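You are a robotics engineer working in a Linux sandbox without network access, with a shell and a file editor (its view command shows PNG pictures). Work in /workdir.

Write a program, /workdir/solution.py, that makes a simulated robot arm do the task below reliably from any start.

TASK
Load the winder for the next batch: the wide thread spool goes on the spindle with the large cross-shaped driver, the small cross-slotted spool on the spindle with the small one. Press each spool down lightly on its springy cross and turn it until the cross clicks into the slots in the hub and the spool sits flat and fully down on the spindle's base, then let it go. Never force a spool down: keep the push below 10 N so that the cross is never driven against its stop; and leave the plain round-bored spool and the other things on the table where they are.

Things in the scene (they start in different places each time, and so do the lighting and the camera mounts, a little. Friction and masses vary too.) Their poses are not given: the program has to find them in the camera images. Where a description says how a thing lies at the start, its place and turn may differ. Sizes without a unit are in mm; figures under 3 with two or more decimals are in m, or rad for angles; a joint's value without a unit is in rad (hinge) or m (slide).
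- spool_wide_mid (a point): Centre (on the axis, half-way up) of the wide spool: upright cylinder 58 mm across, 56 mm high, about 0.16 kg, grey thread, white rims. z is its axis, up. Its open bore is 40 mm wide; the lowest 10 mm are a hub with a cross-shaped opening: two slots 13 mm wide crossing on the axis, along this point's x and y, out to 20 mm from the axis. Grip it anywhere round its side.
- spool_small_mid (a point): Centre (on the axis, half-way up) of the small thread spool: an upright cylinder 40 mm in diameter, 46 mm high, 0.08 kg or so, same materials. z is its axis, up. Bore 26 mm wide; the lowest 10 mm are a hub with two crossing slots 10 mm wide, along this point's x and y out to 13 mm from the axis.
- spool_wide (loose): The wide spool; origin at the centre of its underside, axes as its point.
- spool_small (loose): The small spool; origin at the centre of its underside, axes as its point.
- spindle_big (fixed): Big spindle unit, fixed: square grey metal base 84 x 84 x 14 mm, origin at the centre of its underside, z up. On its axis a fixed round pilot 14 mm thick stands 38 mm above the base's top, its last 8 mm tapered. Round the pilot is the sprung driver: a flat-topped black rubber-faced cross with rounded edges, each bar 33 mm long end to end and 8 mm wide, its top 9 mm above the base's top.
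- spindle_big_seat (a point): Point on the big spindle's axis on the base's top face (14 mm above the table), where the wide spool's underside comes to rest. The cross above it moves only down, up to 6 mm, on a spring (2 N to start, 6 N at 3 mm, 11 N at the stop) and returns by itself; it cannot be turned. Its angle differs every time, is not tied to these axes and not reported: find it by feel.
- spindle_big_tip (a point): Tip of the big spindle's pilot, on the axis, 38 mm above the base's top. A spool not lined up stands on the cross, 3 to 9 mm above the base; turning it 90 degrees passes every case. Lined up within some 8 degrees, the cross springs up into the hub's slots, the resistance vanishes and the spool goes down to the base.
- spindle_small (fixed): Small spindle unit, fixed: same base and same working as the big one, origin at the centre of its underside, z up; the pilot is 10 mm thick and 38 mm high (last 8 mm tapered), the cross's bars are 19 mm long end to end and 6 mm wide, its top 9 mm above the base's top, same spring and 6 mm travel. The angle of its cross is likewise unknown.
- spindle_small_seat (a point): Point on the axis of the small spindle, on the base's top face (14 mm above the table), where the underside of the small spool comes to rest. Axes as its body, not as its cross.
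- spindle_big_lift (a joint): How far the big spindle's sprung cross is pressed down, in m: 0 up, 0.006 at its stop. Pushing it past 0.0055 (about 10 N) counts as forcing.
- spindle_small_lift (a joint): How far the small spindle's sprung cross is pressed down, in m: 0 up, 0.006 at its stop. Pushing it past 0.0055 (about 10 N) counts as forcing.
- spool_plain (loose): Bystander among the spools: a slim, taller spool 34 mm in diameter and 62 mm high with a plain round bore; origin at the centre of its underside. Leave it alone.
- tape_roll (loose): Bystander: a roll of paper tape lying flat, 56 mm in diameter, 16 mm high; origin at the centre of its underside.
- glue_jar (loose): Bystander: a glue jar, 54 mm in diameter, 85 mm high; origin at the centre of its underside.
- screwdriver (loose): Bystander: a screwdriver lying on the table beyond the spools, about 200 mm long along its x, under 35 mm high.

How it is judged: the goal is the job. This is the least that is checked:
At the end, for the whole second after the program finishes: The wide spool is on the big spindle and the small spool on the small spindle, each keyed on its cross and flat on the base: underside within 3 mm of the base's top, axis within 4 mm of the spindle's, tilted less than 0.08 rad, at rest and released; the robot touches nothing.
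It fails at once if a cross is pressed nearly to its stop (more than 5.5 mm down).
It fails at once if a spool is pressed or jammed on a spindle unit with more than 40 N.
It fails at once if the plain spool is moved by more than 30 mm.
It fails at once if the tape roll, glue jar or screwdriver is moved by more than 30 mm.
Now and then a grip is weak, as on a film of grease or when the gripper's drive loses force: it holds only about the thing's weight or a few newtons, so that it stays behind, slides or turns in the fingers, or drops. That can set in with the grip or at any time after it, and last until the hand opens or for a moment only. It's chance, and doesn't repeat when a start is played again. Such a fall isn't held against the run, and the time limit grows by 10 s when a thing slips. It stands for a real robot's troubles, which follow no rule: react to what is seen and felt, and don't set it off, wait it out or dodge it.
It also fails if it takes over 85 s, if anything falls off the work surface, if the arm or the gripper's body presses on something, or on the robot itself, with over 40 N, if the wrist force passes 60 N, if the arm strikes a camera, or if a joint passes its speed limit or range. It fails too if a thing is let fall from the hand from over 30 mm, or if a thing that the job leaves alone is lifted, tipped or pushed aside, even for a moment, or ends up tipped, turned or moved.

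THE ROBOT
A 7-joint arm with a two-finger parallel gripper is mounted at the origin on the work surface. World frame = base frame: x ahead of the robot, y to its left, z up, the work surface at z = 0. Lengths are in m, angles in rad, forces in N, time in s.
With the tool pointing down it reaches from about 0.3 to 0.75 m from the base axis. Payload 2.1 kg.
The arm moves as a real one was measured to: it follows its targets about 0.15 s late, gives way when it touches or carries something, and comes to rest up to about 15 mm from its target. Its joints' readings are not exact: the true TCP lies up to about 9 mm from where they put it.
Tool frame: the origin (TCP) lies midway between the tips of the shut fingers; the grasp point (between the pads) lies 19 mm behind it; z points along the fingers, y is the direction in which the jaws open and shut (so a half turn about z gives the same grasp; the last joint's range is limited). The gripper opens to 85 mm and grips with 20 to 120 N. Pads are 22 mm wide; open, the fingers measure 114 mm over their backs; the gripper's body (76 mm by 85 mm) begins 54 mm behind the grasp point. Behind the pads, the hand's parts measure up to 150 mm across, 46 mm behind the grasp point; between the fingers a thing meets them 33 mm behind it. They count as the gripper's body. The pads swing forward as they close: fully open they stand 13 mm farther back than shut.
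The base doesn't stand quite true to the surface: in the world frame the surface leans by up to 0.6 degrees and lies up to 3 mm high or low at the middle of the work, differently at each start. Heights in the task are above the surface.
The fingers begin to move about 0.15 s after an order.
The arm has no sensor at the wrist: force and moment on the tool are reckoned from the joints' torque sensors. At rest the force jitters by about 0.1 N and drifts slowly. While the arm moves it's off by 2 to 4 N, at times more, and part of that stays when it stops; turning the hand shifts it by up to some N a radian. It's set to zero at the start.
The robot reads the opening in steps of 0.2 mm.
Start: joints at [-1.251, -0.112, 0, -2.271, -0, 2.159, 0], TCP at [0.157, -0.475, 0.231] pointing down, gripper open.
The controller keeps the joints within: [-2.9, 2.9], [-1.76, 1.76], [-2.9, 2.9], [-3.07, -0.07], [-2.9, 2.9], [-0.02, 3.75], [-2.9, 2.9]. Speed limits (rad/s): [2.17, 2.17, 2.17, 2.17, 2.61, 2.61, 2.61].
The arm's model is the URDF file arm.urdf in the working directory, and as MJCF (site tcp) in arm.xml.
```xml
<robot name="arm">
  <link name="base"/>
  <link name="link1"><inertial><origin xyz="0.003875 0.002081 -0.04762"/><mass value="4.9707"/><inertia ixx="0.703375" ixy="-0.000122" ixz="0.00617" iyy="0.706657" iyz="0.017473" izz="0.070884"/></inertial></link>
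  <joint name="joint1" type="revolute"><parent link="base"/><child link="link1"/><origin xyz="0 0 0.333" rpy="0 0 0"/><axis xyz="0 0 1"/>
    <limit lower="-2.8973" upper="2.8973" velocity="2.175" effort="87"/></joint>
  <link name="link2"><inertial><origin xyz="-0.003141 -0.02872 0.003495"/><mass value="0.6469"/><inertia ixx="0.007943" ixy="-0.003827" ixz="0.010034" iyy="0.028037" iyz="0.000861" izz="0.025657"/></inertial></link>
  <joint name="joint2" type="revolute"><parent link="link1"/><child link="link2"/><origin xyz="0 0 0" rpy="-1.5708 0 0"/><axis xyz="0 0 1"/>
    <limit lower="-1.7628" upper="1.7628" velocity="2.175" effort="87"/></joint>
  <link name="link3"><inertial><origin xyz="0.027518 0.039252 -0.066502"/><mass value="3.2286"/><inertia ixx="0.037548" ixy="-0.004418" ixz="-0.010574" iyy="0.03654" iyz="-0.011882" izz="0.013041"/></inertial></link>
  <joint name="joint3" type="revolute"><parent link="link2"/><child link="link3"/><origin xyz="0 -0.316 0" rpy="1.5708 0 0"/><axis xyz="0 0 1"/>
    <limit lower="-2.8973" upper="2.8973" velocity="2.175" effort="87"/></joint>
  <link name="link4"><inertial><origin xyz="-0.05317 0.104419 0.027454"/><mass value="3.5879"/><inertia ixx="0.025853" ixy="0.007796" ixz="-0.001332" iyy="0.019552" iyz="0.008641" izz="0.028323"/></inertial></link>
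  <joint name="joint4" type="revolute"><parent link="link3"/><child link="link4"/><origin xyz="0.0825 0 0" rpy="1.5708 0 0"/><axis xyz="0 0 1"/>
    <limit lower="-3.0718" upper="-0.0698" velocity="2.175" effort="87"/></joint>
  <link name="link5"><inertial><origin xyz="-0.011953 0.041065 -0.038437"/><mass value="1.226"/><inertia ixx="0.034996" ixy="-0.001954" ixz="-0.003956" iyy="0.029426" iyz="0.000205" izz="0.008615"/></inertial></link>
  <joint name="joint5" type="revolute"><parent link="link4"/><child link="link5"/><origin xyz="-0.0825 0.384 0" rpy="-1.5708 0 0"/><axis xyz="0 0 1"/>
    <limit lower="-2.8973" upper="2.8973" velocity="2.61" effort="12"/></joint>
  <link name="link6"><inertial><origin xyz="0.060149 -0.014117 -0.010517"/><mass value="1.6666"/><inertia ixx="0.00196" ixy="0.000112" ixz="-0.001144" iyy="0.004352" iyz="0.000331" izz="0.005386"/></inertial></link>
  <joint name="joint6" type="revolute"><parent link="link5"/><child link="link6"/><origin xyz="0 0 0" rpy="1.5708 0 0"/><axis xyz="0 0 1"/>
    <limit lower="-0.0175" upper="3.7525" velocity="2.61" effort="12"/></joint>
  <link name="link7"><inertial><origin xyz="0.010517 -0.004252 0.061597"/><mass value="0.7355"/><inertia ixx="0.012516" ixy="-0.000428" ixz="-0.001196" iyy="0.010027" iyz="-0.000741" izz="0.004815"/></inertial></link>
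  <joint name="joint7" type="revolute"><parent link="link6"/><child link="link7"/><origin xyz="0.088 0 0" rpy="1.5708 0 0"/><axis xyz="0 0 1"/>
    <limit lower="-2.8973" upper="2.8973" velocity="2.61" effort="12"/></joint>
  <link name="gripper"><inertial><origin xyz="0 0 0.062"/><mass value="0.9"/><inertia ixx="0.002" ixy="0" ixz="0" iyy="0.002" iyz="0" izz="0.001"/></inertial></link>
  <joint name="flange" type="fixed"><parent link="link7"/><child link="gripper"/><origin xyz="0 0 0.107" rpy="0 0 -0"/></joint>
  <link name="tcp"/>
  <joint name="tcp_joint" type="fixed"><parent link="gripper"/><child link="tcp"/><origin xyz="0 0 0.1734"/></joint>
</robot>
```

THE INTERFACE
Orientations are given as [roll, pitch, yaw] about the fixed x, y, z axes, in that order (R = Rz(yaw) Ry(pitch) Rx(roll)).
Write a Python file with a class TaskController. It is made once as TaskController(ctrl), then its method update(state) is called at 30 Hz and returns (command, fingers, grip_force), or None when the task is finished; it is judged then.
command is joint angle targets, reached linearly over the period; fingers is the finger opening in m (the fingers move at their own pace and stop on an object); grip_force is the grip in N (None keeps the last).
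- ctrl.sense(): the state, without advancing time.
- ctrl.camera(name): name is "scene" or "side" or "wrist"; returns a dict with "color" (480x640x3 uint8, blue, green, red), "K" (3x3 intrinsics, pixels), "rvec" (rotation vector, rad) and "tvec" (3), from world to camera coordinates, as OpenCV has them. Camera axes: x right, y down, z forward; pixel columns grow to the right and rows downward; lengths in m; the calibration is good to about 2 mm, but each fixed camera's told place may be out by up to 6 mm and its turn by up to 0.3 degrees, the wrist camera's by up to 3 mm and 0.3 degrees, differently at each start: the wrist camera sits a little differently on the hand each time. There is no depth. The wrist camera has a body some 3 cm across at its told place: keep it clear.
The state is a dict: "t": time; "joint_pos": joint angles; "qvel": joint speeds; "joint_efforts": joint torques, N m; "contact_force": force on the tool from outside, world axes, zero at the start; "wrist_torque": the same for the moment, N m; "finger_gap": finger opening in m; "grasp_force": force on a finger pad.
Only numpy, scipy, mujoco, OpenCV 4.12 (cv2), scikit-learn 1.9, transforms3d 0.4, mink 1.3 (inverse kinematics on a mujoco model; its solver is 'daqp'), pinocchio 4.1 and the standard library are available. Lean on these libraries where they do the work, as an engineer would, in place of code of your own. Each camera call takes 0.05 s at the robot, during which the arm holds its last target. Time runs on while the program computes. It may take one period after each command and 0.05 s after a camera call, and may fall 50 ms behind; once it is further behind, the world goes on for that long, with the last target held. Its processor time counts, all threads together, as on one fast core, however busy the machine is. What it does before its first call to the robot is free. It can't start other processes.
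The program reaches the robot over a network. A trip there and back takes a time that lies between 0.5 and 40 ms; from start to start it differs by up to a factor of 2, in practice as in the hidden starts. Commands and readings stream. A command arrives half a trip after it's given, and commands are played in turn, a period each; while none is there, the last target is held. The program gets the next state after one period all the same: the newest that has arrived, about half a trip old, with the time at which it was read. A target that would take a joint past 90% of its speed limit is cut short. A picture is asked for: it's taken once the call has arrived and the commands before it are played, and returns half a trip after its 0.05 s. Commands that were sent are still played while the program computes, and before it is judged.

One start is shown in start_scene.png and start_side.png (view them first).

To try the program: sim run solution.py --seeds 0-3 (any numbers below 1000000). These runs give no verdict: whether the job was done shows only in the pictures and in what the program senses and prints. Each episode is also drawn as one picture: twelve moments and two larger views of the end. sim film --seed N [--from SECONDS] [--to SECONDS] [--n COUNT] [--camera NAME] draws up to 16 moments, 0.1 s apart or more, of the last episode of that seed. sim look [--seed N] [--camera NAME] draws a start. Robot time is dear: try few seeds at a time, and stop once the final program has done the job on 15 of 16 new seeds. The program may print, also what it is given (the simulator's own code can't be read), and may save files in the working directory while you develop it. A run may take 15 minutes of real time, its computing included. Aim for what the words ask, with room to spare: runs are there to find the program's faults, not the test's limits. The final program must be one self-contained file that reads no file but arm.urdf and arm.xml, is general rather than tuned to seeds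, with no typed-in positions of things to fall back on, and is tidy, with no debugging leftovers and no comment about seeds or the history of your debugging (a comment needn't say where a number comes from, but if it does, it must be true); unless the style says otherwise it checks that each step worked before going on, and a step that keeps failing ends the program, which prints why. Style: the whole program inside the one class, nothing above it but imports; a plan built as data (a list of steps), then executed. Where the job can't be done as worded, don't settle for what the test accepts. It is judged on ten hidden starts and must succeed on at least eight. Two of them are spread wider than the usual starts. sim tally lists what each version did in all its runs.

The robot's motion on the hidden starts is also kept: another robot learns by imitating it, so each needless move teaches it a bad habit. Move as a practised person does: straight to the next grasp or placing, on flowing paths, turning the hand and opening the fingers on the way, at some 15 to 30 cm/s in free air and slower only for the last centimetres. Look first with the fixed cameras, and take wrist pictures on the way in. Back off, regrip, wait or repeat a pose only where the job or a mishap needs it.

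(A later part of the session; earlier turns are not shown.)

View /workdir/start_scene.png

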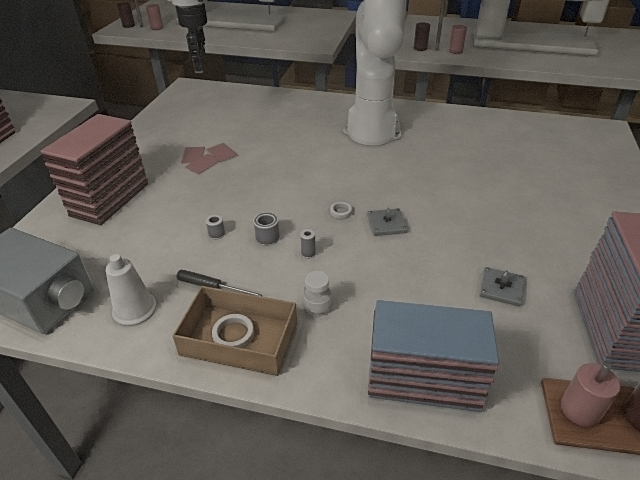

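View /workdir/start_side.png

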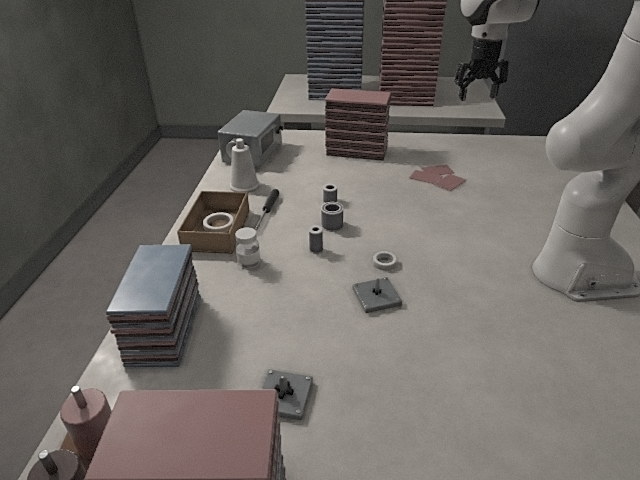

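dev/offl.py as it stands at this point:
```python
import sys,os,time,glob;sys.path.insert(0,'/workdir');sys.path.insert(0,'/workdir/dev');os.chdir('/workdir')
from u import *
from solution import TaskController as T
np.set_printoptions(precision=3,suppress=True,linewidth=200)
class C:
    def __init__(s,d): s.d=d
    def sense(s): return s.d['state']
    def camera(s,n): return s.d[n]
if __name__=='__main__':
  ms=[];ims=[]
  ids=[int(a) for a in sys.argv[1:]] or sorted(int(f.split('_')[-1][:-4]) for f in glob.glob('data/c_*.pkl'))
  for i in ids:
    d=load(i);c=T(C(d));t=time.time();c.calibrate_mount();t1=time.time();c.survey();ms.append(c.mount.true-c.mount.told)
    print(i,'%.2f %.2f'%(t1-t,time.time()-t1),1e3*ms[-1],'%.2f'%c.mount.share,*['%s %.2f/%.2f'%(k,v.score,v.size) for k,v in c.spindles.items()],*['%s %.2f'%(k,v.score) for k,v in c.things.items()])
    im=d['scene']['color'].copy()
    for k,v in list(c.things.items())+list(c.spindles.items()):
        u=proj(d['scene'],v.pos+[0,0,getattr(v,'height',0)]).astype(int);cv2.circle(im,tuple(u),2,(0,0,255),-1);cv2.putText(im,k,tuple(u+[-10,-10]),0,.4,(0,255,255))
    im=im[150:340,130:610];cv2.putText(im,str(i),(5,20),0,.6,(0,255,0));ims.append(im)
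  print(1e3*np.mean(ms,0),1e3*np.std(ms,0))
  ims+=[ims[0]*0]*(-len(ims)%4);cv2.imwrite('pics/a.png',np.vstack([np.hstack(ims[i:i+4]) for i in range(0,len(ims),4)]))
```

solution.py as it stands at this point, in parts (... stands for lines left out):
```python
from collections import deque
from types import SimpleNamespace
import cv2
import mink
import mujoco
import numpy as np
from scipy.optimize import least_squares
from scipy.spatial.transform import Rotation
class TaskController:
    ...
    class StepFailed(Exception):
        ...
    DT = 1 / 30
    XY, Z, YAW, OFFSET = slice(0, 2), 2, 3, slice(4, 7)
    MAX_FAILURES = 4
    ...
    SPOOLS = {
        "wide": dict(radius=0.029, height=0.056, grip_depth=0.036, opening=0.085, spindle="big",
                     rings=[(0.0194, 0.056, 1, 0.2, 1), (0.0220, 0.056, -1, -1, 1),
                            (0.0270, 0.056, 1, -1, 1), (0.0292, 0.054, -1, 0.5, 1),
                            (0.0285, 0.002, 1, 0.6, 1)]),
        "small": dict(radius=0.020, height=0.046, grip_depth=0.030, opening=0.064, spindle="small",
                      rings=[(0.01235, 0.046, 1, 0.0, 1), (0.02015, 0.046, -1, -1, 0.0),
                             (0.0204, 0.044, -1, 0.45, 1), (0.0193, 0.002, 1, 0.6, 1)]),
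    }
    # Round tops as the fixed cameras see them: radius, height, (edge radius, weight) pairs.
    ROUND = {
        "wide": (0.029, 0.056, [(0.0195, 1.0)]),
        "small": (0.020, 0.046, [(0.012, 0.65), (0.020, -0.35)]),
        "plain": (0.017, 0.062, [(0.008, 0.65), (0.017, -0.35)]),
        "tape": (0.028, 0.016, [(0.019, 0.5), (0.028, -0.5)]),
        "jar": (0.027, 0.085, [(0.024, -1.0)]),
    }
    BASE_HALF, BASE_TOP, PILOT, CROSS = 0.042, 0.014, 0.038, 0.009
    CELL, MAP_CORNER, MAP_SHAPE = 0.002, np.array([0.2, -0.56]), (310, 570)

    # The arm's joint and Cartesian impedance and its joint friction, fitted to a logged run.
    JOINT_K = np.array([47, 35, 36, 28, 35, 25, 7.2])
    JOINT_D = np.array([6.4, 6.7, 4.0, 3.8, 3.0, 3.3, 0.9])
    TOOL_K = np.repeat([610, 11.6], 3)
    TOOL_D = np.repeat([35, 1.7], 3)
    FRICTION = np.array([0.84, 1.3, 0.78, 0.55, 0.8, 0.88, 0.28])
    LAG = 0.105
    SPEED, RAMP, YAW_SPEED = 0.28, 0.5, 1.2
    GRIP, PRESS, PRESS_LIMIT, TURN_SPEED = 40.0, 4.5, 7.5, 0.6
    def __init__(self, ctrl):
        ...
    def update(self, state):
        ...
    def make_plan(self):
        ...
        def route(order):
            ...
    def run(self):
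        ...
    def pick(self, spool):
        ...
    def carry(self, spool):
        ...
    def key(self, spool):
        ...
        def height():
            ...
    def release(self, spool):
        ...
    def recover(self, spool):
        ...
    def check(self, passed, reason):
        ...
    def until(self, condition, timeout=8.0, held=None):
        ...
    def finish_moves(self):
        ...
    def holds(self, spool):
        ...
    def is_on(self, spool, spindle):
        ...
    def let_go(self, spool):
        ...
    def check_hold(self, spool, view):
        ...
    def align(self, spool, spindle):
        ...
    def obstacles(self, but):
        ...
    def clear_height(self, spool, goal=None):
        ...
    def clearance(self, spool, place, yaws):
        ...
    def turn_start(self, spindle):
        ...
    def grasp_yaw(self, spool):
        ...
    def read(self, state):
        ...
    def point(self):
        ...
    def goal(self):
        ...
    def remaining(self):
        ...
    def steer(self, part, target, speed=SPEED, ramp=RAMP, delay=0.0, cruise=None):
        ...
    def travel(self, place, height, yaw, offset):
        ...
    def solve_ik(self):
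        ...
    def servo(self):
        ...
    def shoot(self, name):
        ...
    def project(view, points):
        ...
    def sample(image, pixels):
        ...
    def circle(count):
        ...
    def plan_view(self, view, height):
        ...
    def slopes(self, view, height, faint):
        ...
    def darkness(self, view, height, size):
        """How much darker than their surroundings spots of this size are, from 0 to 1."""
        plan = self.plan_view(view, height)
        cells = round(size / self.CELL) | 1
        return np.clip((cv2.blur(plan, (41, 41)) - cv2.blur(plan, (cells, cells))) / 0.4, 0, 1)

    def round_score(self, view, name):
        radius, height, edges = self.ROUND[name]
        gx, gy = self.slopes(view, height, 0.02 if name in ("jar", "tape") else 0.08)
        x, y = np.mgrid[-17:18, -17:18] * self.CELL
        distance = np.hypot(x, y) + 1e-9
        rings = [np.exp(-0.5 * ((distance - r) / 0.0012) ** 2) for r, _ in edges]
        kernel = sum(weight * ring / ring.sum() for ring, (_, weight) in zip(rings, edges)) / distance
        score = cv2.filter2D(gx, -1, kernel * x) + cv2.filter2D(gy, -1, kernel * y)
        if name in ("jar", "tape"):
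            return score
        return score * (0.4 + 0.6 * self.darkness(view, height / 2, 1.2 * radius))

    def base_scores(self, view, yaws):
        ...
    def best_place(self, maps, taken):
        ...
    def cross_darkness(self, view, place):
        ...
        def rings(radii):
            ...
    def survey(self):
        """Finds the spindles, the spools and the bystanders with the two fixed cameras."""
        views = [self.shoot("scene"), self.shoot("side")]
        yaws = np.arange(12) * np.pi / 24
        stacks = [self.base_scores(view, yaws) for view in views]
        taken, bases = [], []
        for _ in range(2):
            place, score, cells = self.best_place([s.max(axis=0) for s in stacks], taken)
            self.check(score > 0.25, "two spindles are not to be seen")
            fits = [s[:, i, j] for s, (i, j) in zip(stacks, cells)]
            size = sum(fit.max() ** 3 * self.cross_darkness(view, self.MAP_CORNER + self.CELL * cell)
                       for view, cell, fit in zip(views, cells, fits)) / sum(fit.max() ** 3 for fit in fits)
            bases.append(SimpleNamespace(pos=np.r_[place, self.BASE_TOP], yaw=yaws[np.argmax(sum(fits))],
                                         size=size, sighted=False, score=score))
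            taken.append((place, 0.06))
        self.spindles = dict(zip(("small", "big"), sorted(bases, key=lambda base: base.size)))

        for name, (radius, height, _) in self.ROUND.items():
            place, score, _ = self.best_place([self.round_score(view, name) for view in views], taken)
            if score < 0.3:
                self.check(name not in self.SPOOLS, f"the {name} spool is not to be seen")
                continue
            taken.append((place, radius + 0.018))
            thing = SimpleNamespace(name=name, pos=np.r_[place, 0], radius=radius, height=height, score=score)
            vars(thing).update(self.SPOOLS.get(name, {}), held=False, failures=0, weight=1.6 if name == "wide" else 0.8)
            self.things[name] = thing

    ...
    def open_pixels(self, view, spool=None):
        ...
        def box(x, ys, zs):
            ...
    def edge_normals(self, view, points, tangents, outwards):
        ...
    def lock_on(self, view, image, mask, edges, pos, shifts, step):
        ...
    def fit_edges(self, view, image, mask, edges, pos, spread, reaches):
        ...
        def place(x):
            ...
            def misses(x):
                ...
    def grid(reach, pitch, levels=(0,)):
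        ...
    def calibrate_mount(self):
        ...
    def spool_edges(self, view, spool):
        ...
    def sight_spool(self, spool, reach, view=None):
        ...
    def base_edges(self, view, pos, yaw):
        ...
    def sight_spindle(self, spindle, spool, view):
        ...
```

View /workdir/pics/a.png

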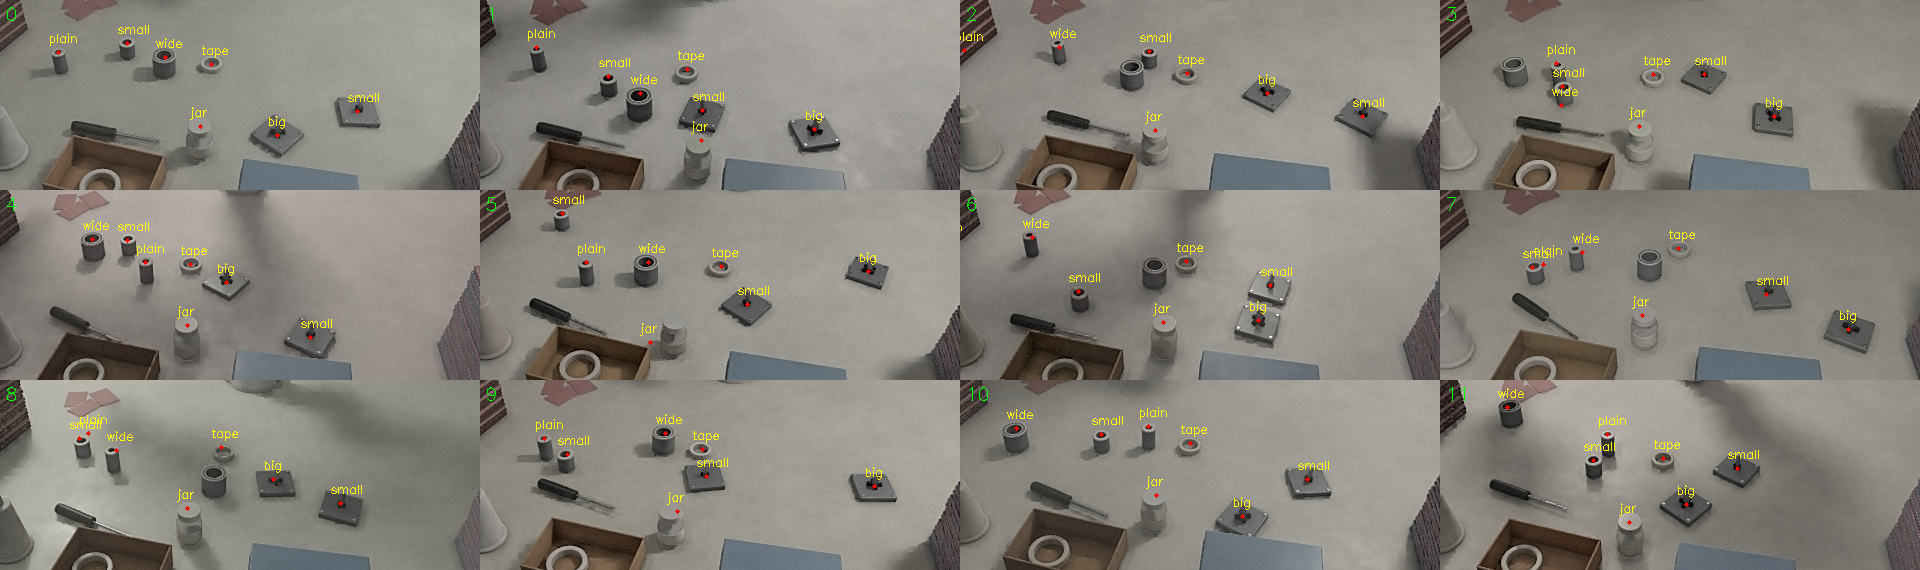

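```bash
cd /workdir/dev; python - <<'E'
from offl import *
import re,subprocess
txt=subprocess.run('cd /workdir/dev; python coarse.py',shell=True,capture_output=True,text=True).stdout
out=[]
for name,h in(('wide',.056),('small',.046),('plain',.062),('jar',.085)):
    rows=[eval(m) for m in re.findall(name+r' (\[.*?\])',txt)];row=[]
    for k,cam in enumerate(('scene','side')):
        acc=[]
        for i,r in enumerate(rows):
            if name=='jar' and r[0]<.65: continue
            x,y=r[3*k:3*k+2];im=rect(load(i)[cam],h,x-.06,x+.0605,y-.06,y+.0605)[:121,:121].mean(2);acc.append(im/np.percentile(im,80))
        m=np.mean(acc,0);row.append(cv2.resize((m*200).clip(0,255).astype(np.uint8),None,fx=3.5,fy=3.5))
        X,Y=np.mgrid[-60:61,-60:61];d=np.hypot(X,Y).round();print(name,cam,[int(100*m[d==r].mean()) for r in range(0,36,2)])
    out.append(np.vstack(row))
cv2.imwrite('pics/a.png',np.hstack(out))
E
```

View /workdir/pics/a.png

```text
wide scene [30, 30, 30, 29, 27, 26, 32, 43, 49, 56, 69, 81, 84, 85, 80, 75, 75, 77]
wide side [37, 37, 37, 35, 34, 36, 42, 50, 54, 60, 70, 83, 89, 88, 83, 78, 77, 79]
small scene [24, 24, 22, 19, 17, 34, 74, 105, 112, 107, 97, 84, 79, 79, 80, 82, 82, 83]
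small side [28, 27, 25, 26, 32, 53, 80, 102, 112, 109, 99, 89, 83, 82, 83, 84, 84, 85]
plain scene [11, 12, 14, 34, 70, 100, 107, 106, 98, 87, 82, 82, 84, 85, 87, 88, 88, 89]
plain side [19, 21, 29, 49, 75, 97, 105, 106, 100, 90, 84, 82, 81, 82, 83, 84, 84, 85]
jar scene [103, 104, 104, 104, 104, 104, 104, 104, 104, 105, 107, 103, 91, 84, 85, 87, 87, 88]
jar side [105, 105, 105, 105, 105, 105, 106, 106, 107, 108, 110, 107, 94, 83, 80, 80, 81, 81]
```

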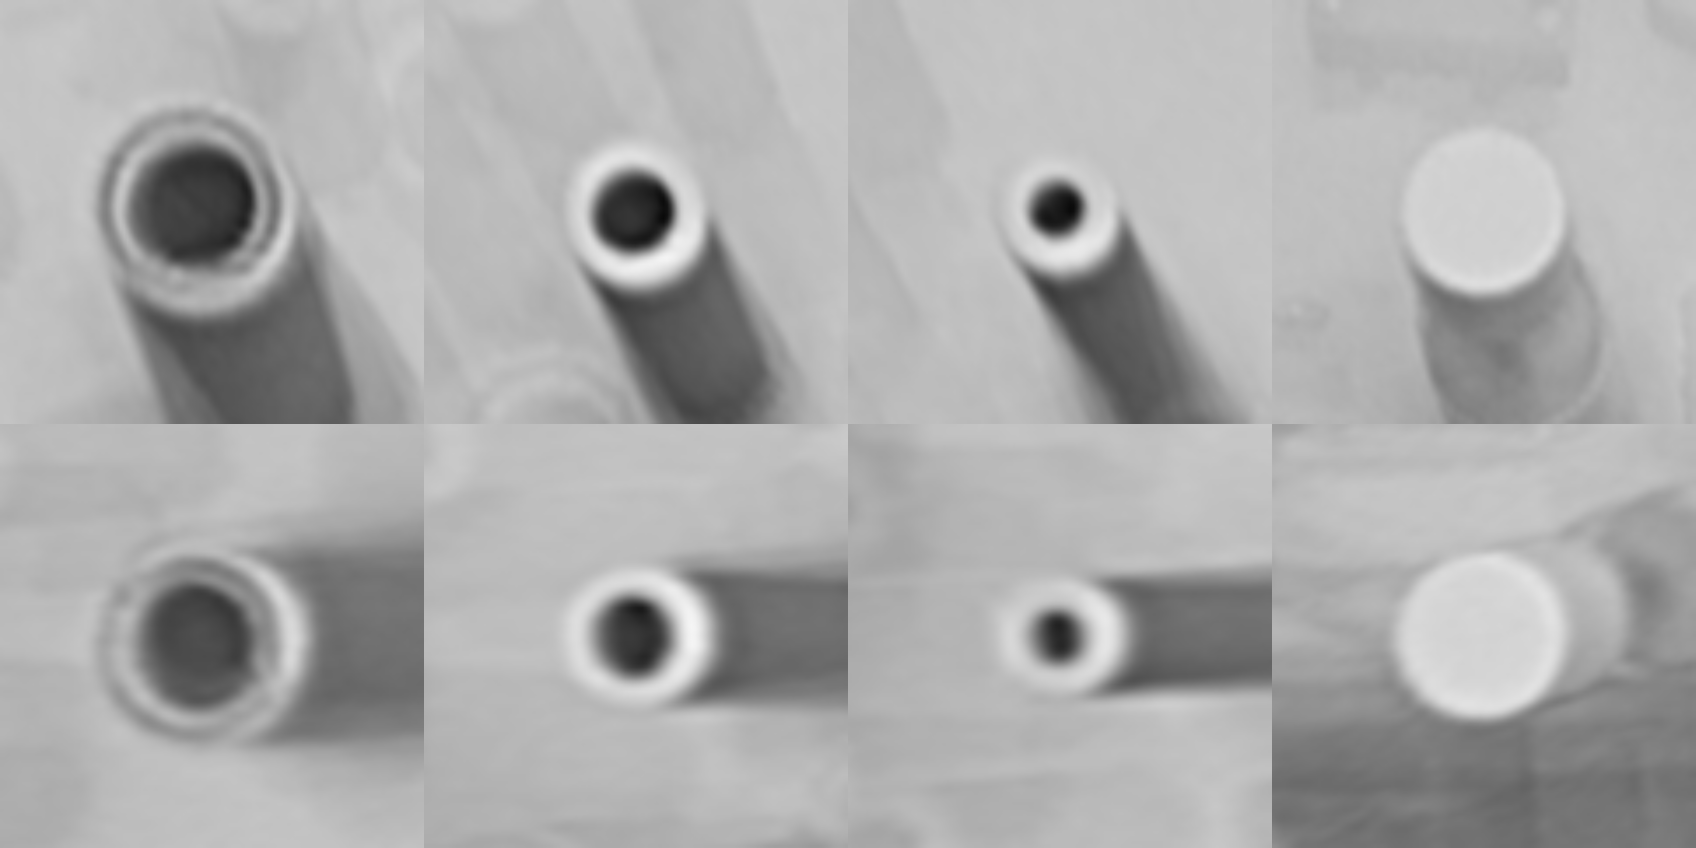

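```bash
cd /workdir; python - <<'E'
s=open('solution.py').read()
s=s.replace('[(0.0195, 1.0)]','[(0.016, 0.5), (0.018, 0.5)]').replace('(0.012, 0.65), (0.020, -0.35)','(0.011, 0.7), (0.021, -0.3)').replace('(0.008, 0.65), (0.017, -0.35)','(0.007, 0.7), (0.017, -0.3)').replace('[(0.024, -1.0)]','[(0.0235, -1.0)]')
s=s.replace('''        return np.clip((cv2.blur(plan, (41, 41)) - cv2.blur(plan, (cells, cells))) / 0.4, 0, 1)''','''        around = cv2.morphologyEx(cv2.blur(plan, (5, 5)), cv2.MORPH_CLOSE, np.ones((41, 41), np.uint8))
        return np.clip((around - cv2.blur(plan, (cells, cells))) / 0.5, 0, 1)''')
s=s.replace('''        if name in ("jar", "tape"):
            return score
''','''        if name == "tape":
            return score
        if name == "jar":
            return score * (1 - cv2.blur(np.hypot(gx, gy), (13, 13)))
''').replace("score * (0.4 + 0.6 * self.darkness(view, height / 2, 1.2 * radius))","score * (0.2 + 0.8 * self.darkness(view, height / 4, 1.2 * radius))")
s=s.replace('''        for name, (radius, height, _) in self.ROUND.items():
            place, score, _ = self.best_place([self.round_score(view, name) for view in views], taken)
''','''        maps = {name: [self.round_score(view, name) for view in views] for name in self.ROUND}
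        for name in sorted(maps, key=lambda name: -self.best_place(maps[name], taken)[1]):
            radius, height, _ = self.ROUND[name]
            place, score, _ = self.best_place(maps[name], taken)
            self.second = getattr(self, "second", []) + [self.best_place(maps[name], taken + [(place, 0.04)])[1]]
''')
open('solution.py','w').write(s)
E
sed -i "s/for k,v in c.things.items()\])/for k,v in c.things.items()],np.round(c.second,2))/" dev/offl.py; python dev/offl.py
```

View /workdir/pics/a.png

```text
0 0.01 0.49 [-2.486  1.43   0.832] 0.85 small 0.68/0.22 big 0.64/0.79 tape 0.93 small 0.84 wide 0.83 plain 0.79 jar 0.59 [0.41 0.42 0.42 0.4  0.29]
1 0.01 0.47 [-2.163 -1.537  0.387] 0.85 small 0.66/0.26 big 0.63/1.22 wide 0.87 tape 0.79 plain 0.79 small 0.75 jar 0.37 [0.46 0.42 0.47 0.36 0.3 ]
2 0.01 0.48 [-3.288  0.968 -0.272] 0.85 small 0.61/0.26 big 0.69/1.03 wide 0.86 plain 0.79 small 0.78 tape 0.72 jar 0.54 [0.49 0.5  0.35 0.38 0.22]
3 0.01 0.48 [-0.696  0.597  1.228] 0.85 small 0.61/0.25 big 0.63/1.07 tape 0.92 plain 0.86 small 0.80 jar 0.68 wide 0.64 [0.47 0.5  0.38 0.26 0.4 ]
4 0.01 0.48 [-0.284  0.53  -2.435] 0.85 small 0.52/0.22 big 0.54/0.67 wide 0.87 small 0.84 tape 0.80 plain 0.69 jar 0.60 [0.5  0.39 0.35 0.46 0.28]
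5 0.01 0.50 [ 1.344  1.265 -1.188] 0.85 small 0.66/0.28 big 0.64/1.02 wide 0.82 tape 0.82 small 0.80 plain 0.75 jar 0.38 [0.41 0.39 0.47 0.4  0.22]
6 0.01 0.49 [-1.097  1.384  2.094] 0.85 small 0.61/0.36 big 0.59/0.91 tape 0.87 wide 0.86 small 0.76 plain 0.70 jar 0.60 [0.35 0.47 0.47 0.4  0.25]
7 0.01 0.49 [-0.88  -0.323  0.814] 0.85 small 0.58/0.20 big 0.58/0.86 tape 0.86 wide 0.77 small 0.76 plain 0.74 jar 0.57 [0.34 0.47 0.4  0.43 0.27]
8 0.01 0.49 [-1.792 -0.475  0.735] 0.71 small 0.64/0.16 big 0.65/0.54 wide 0.83 plain 0.79 small 0.79 tape 0.71 jar 0.52 [0.43 0.45 0.34 0.29 0.25]
9 0.01 0.49 [-1.022  1.73   0.741] 0.85 small 0.66/0.24 big 0.70/1.06 tape 0.93 wide 0.76 small 0.76 plain 0.74 jar 0.52 [0.37 0.44 0.45 0.42 0.26]
10 0.01 0.49 [-2.754 -1.393 -1.508] 0.85 small 0.65/0.21 big 0.55/0.52 tape 0.87 plain 0.83 small 0.81 wide 0.78 jar 0.57 [0.39 0.39 0.29 0.41 0.24]
11 0.01 0.50 [-3.211  1.41  -0.792] 0.79 small 0.62/0.17 big 0.62/1.04 small 0.83 plain 0.82 wide 0.80 tape 0.73 jar 0.54 [0.45 0.43 0.4  0.32 0.25]
[-1.527  0.465  0.053] [1.297 1.086 1.251]
```

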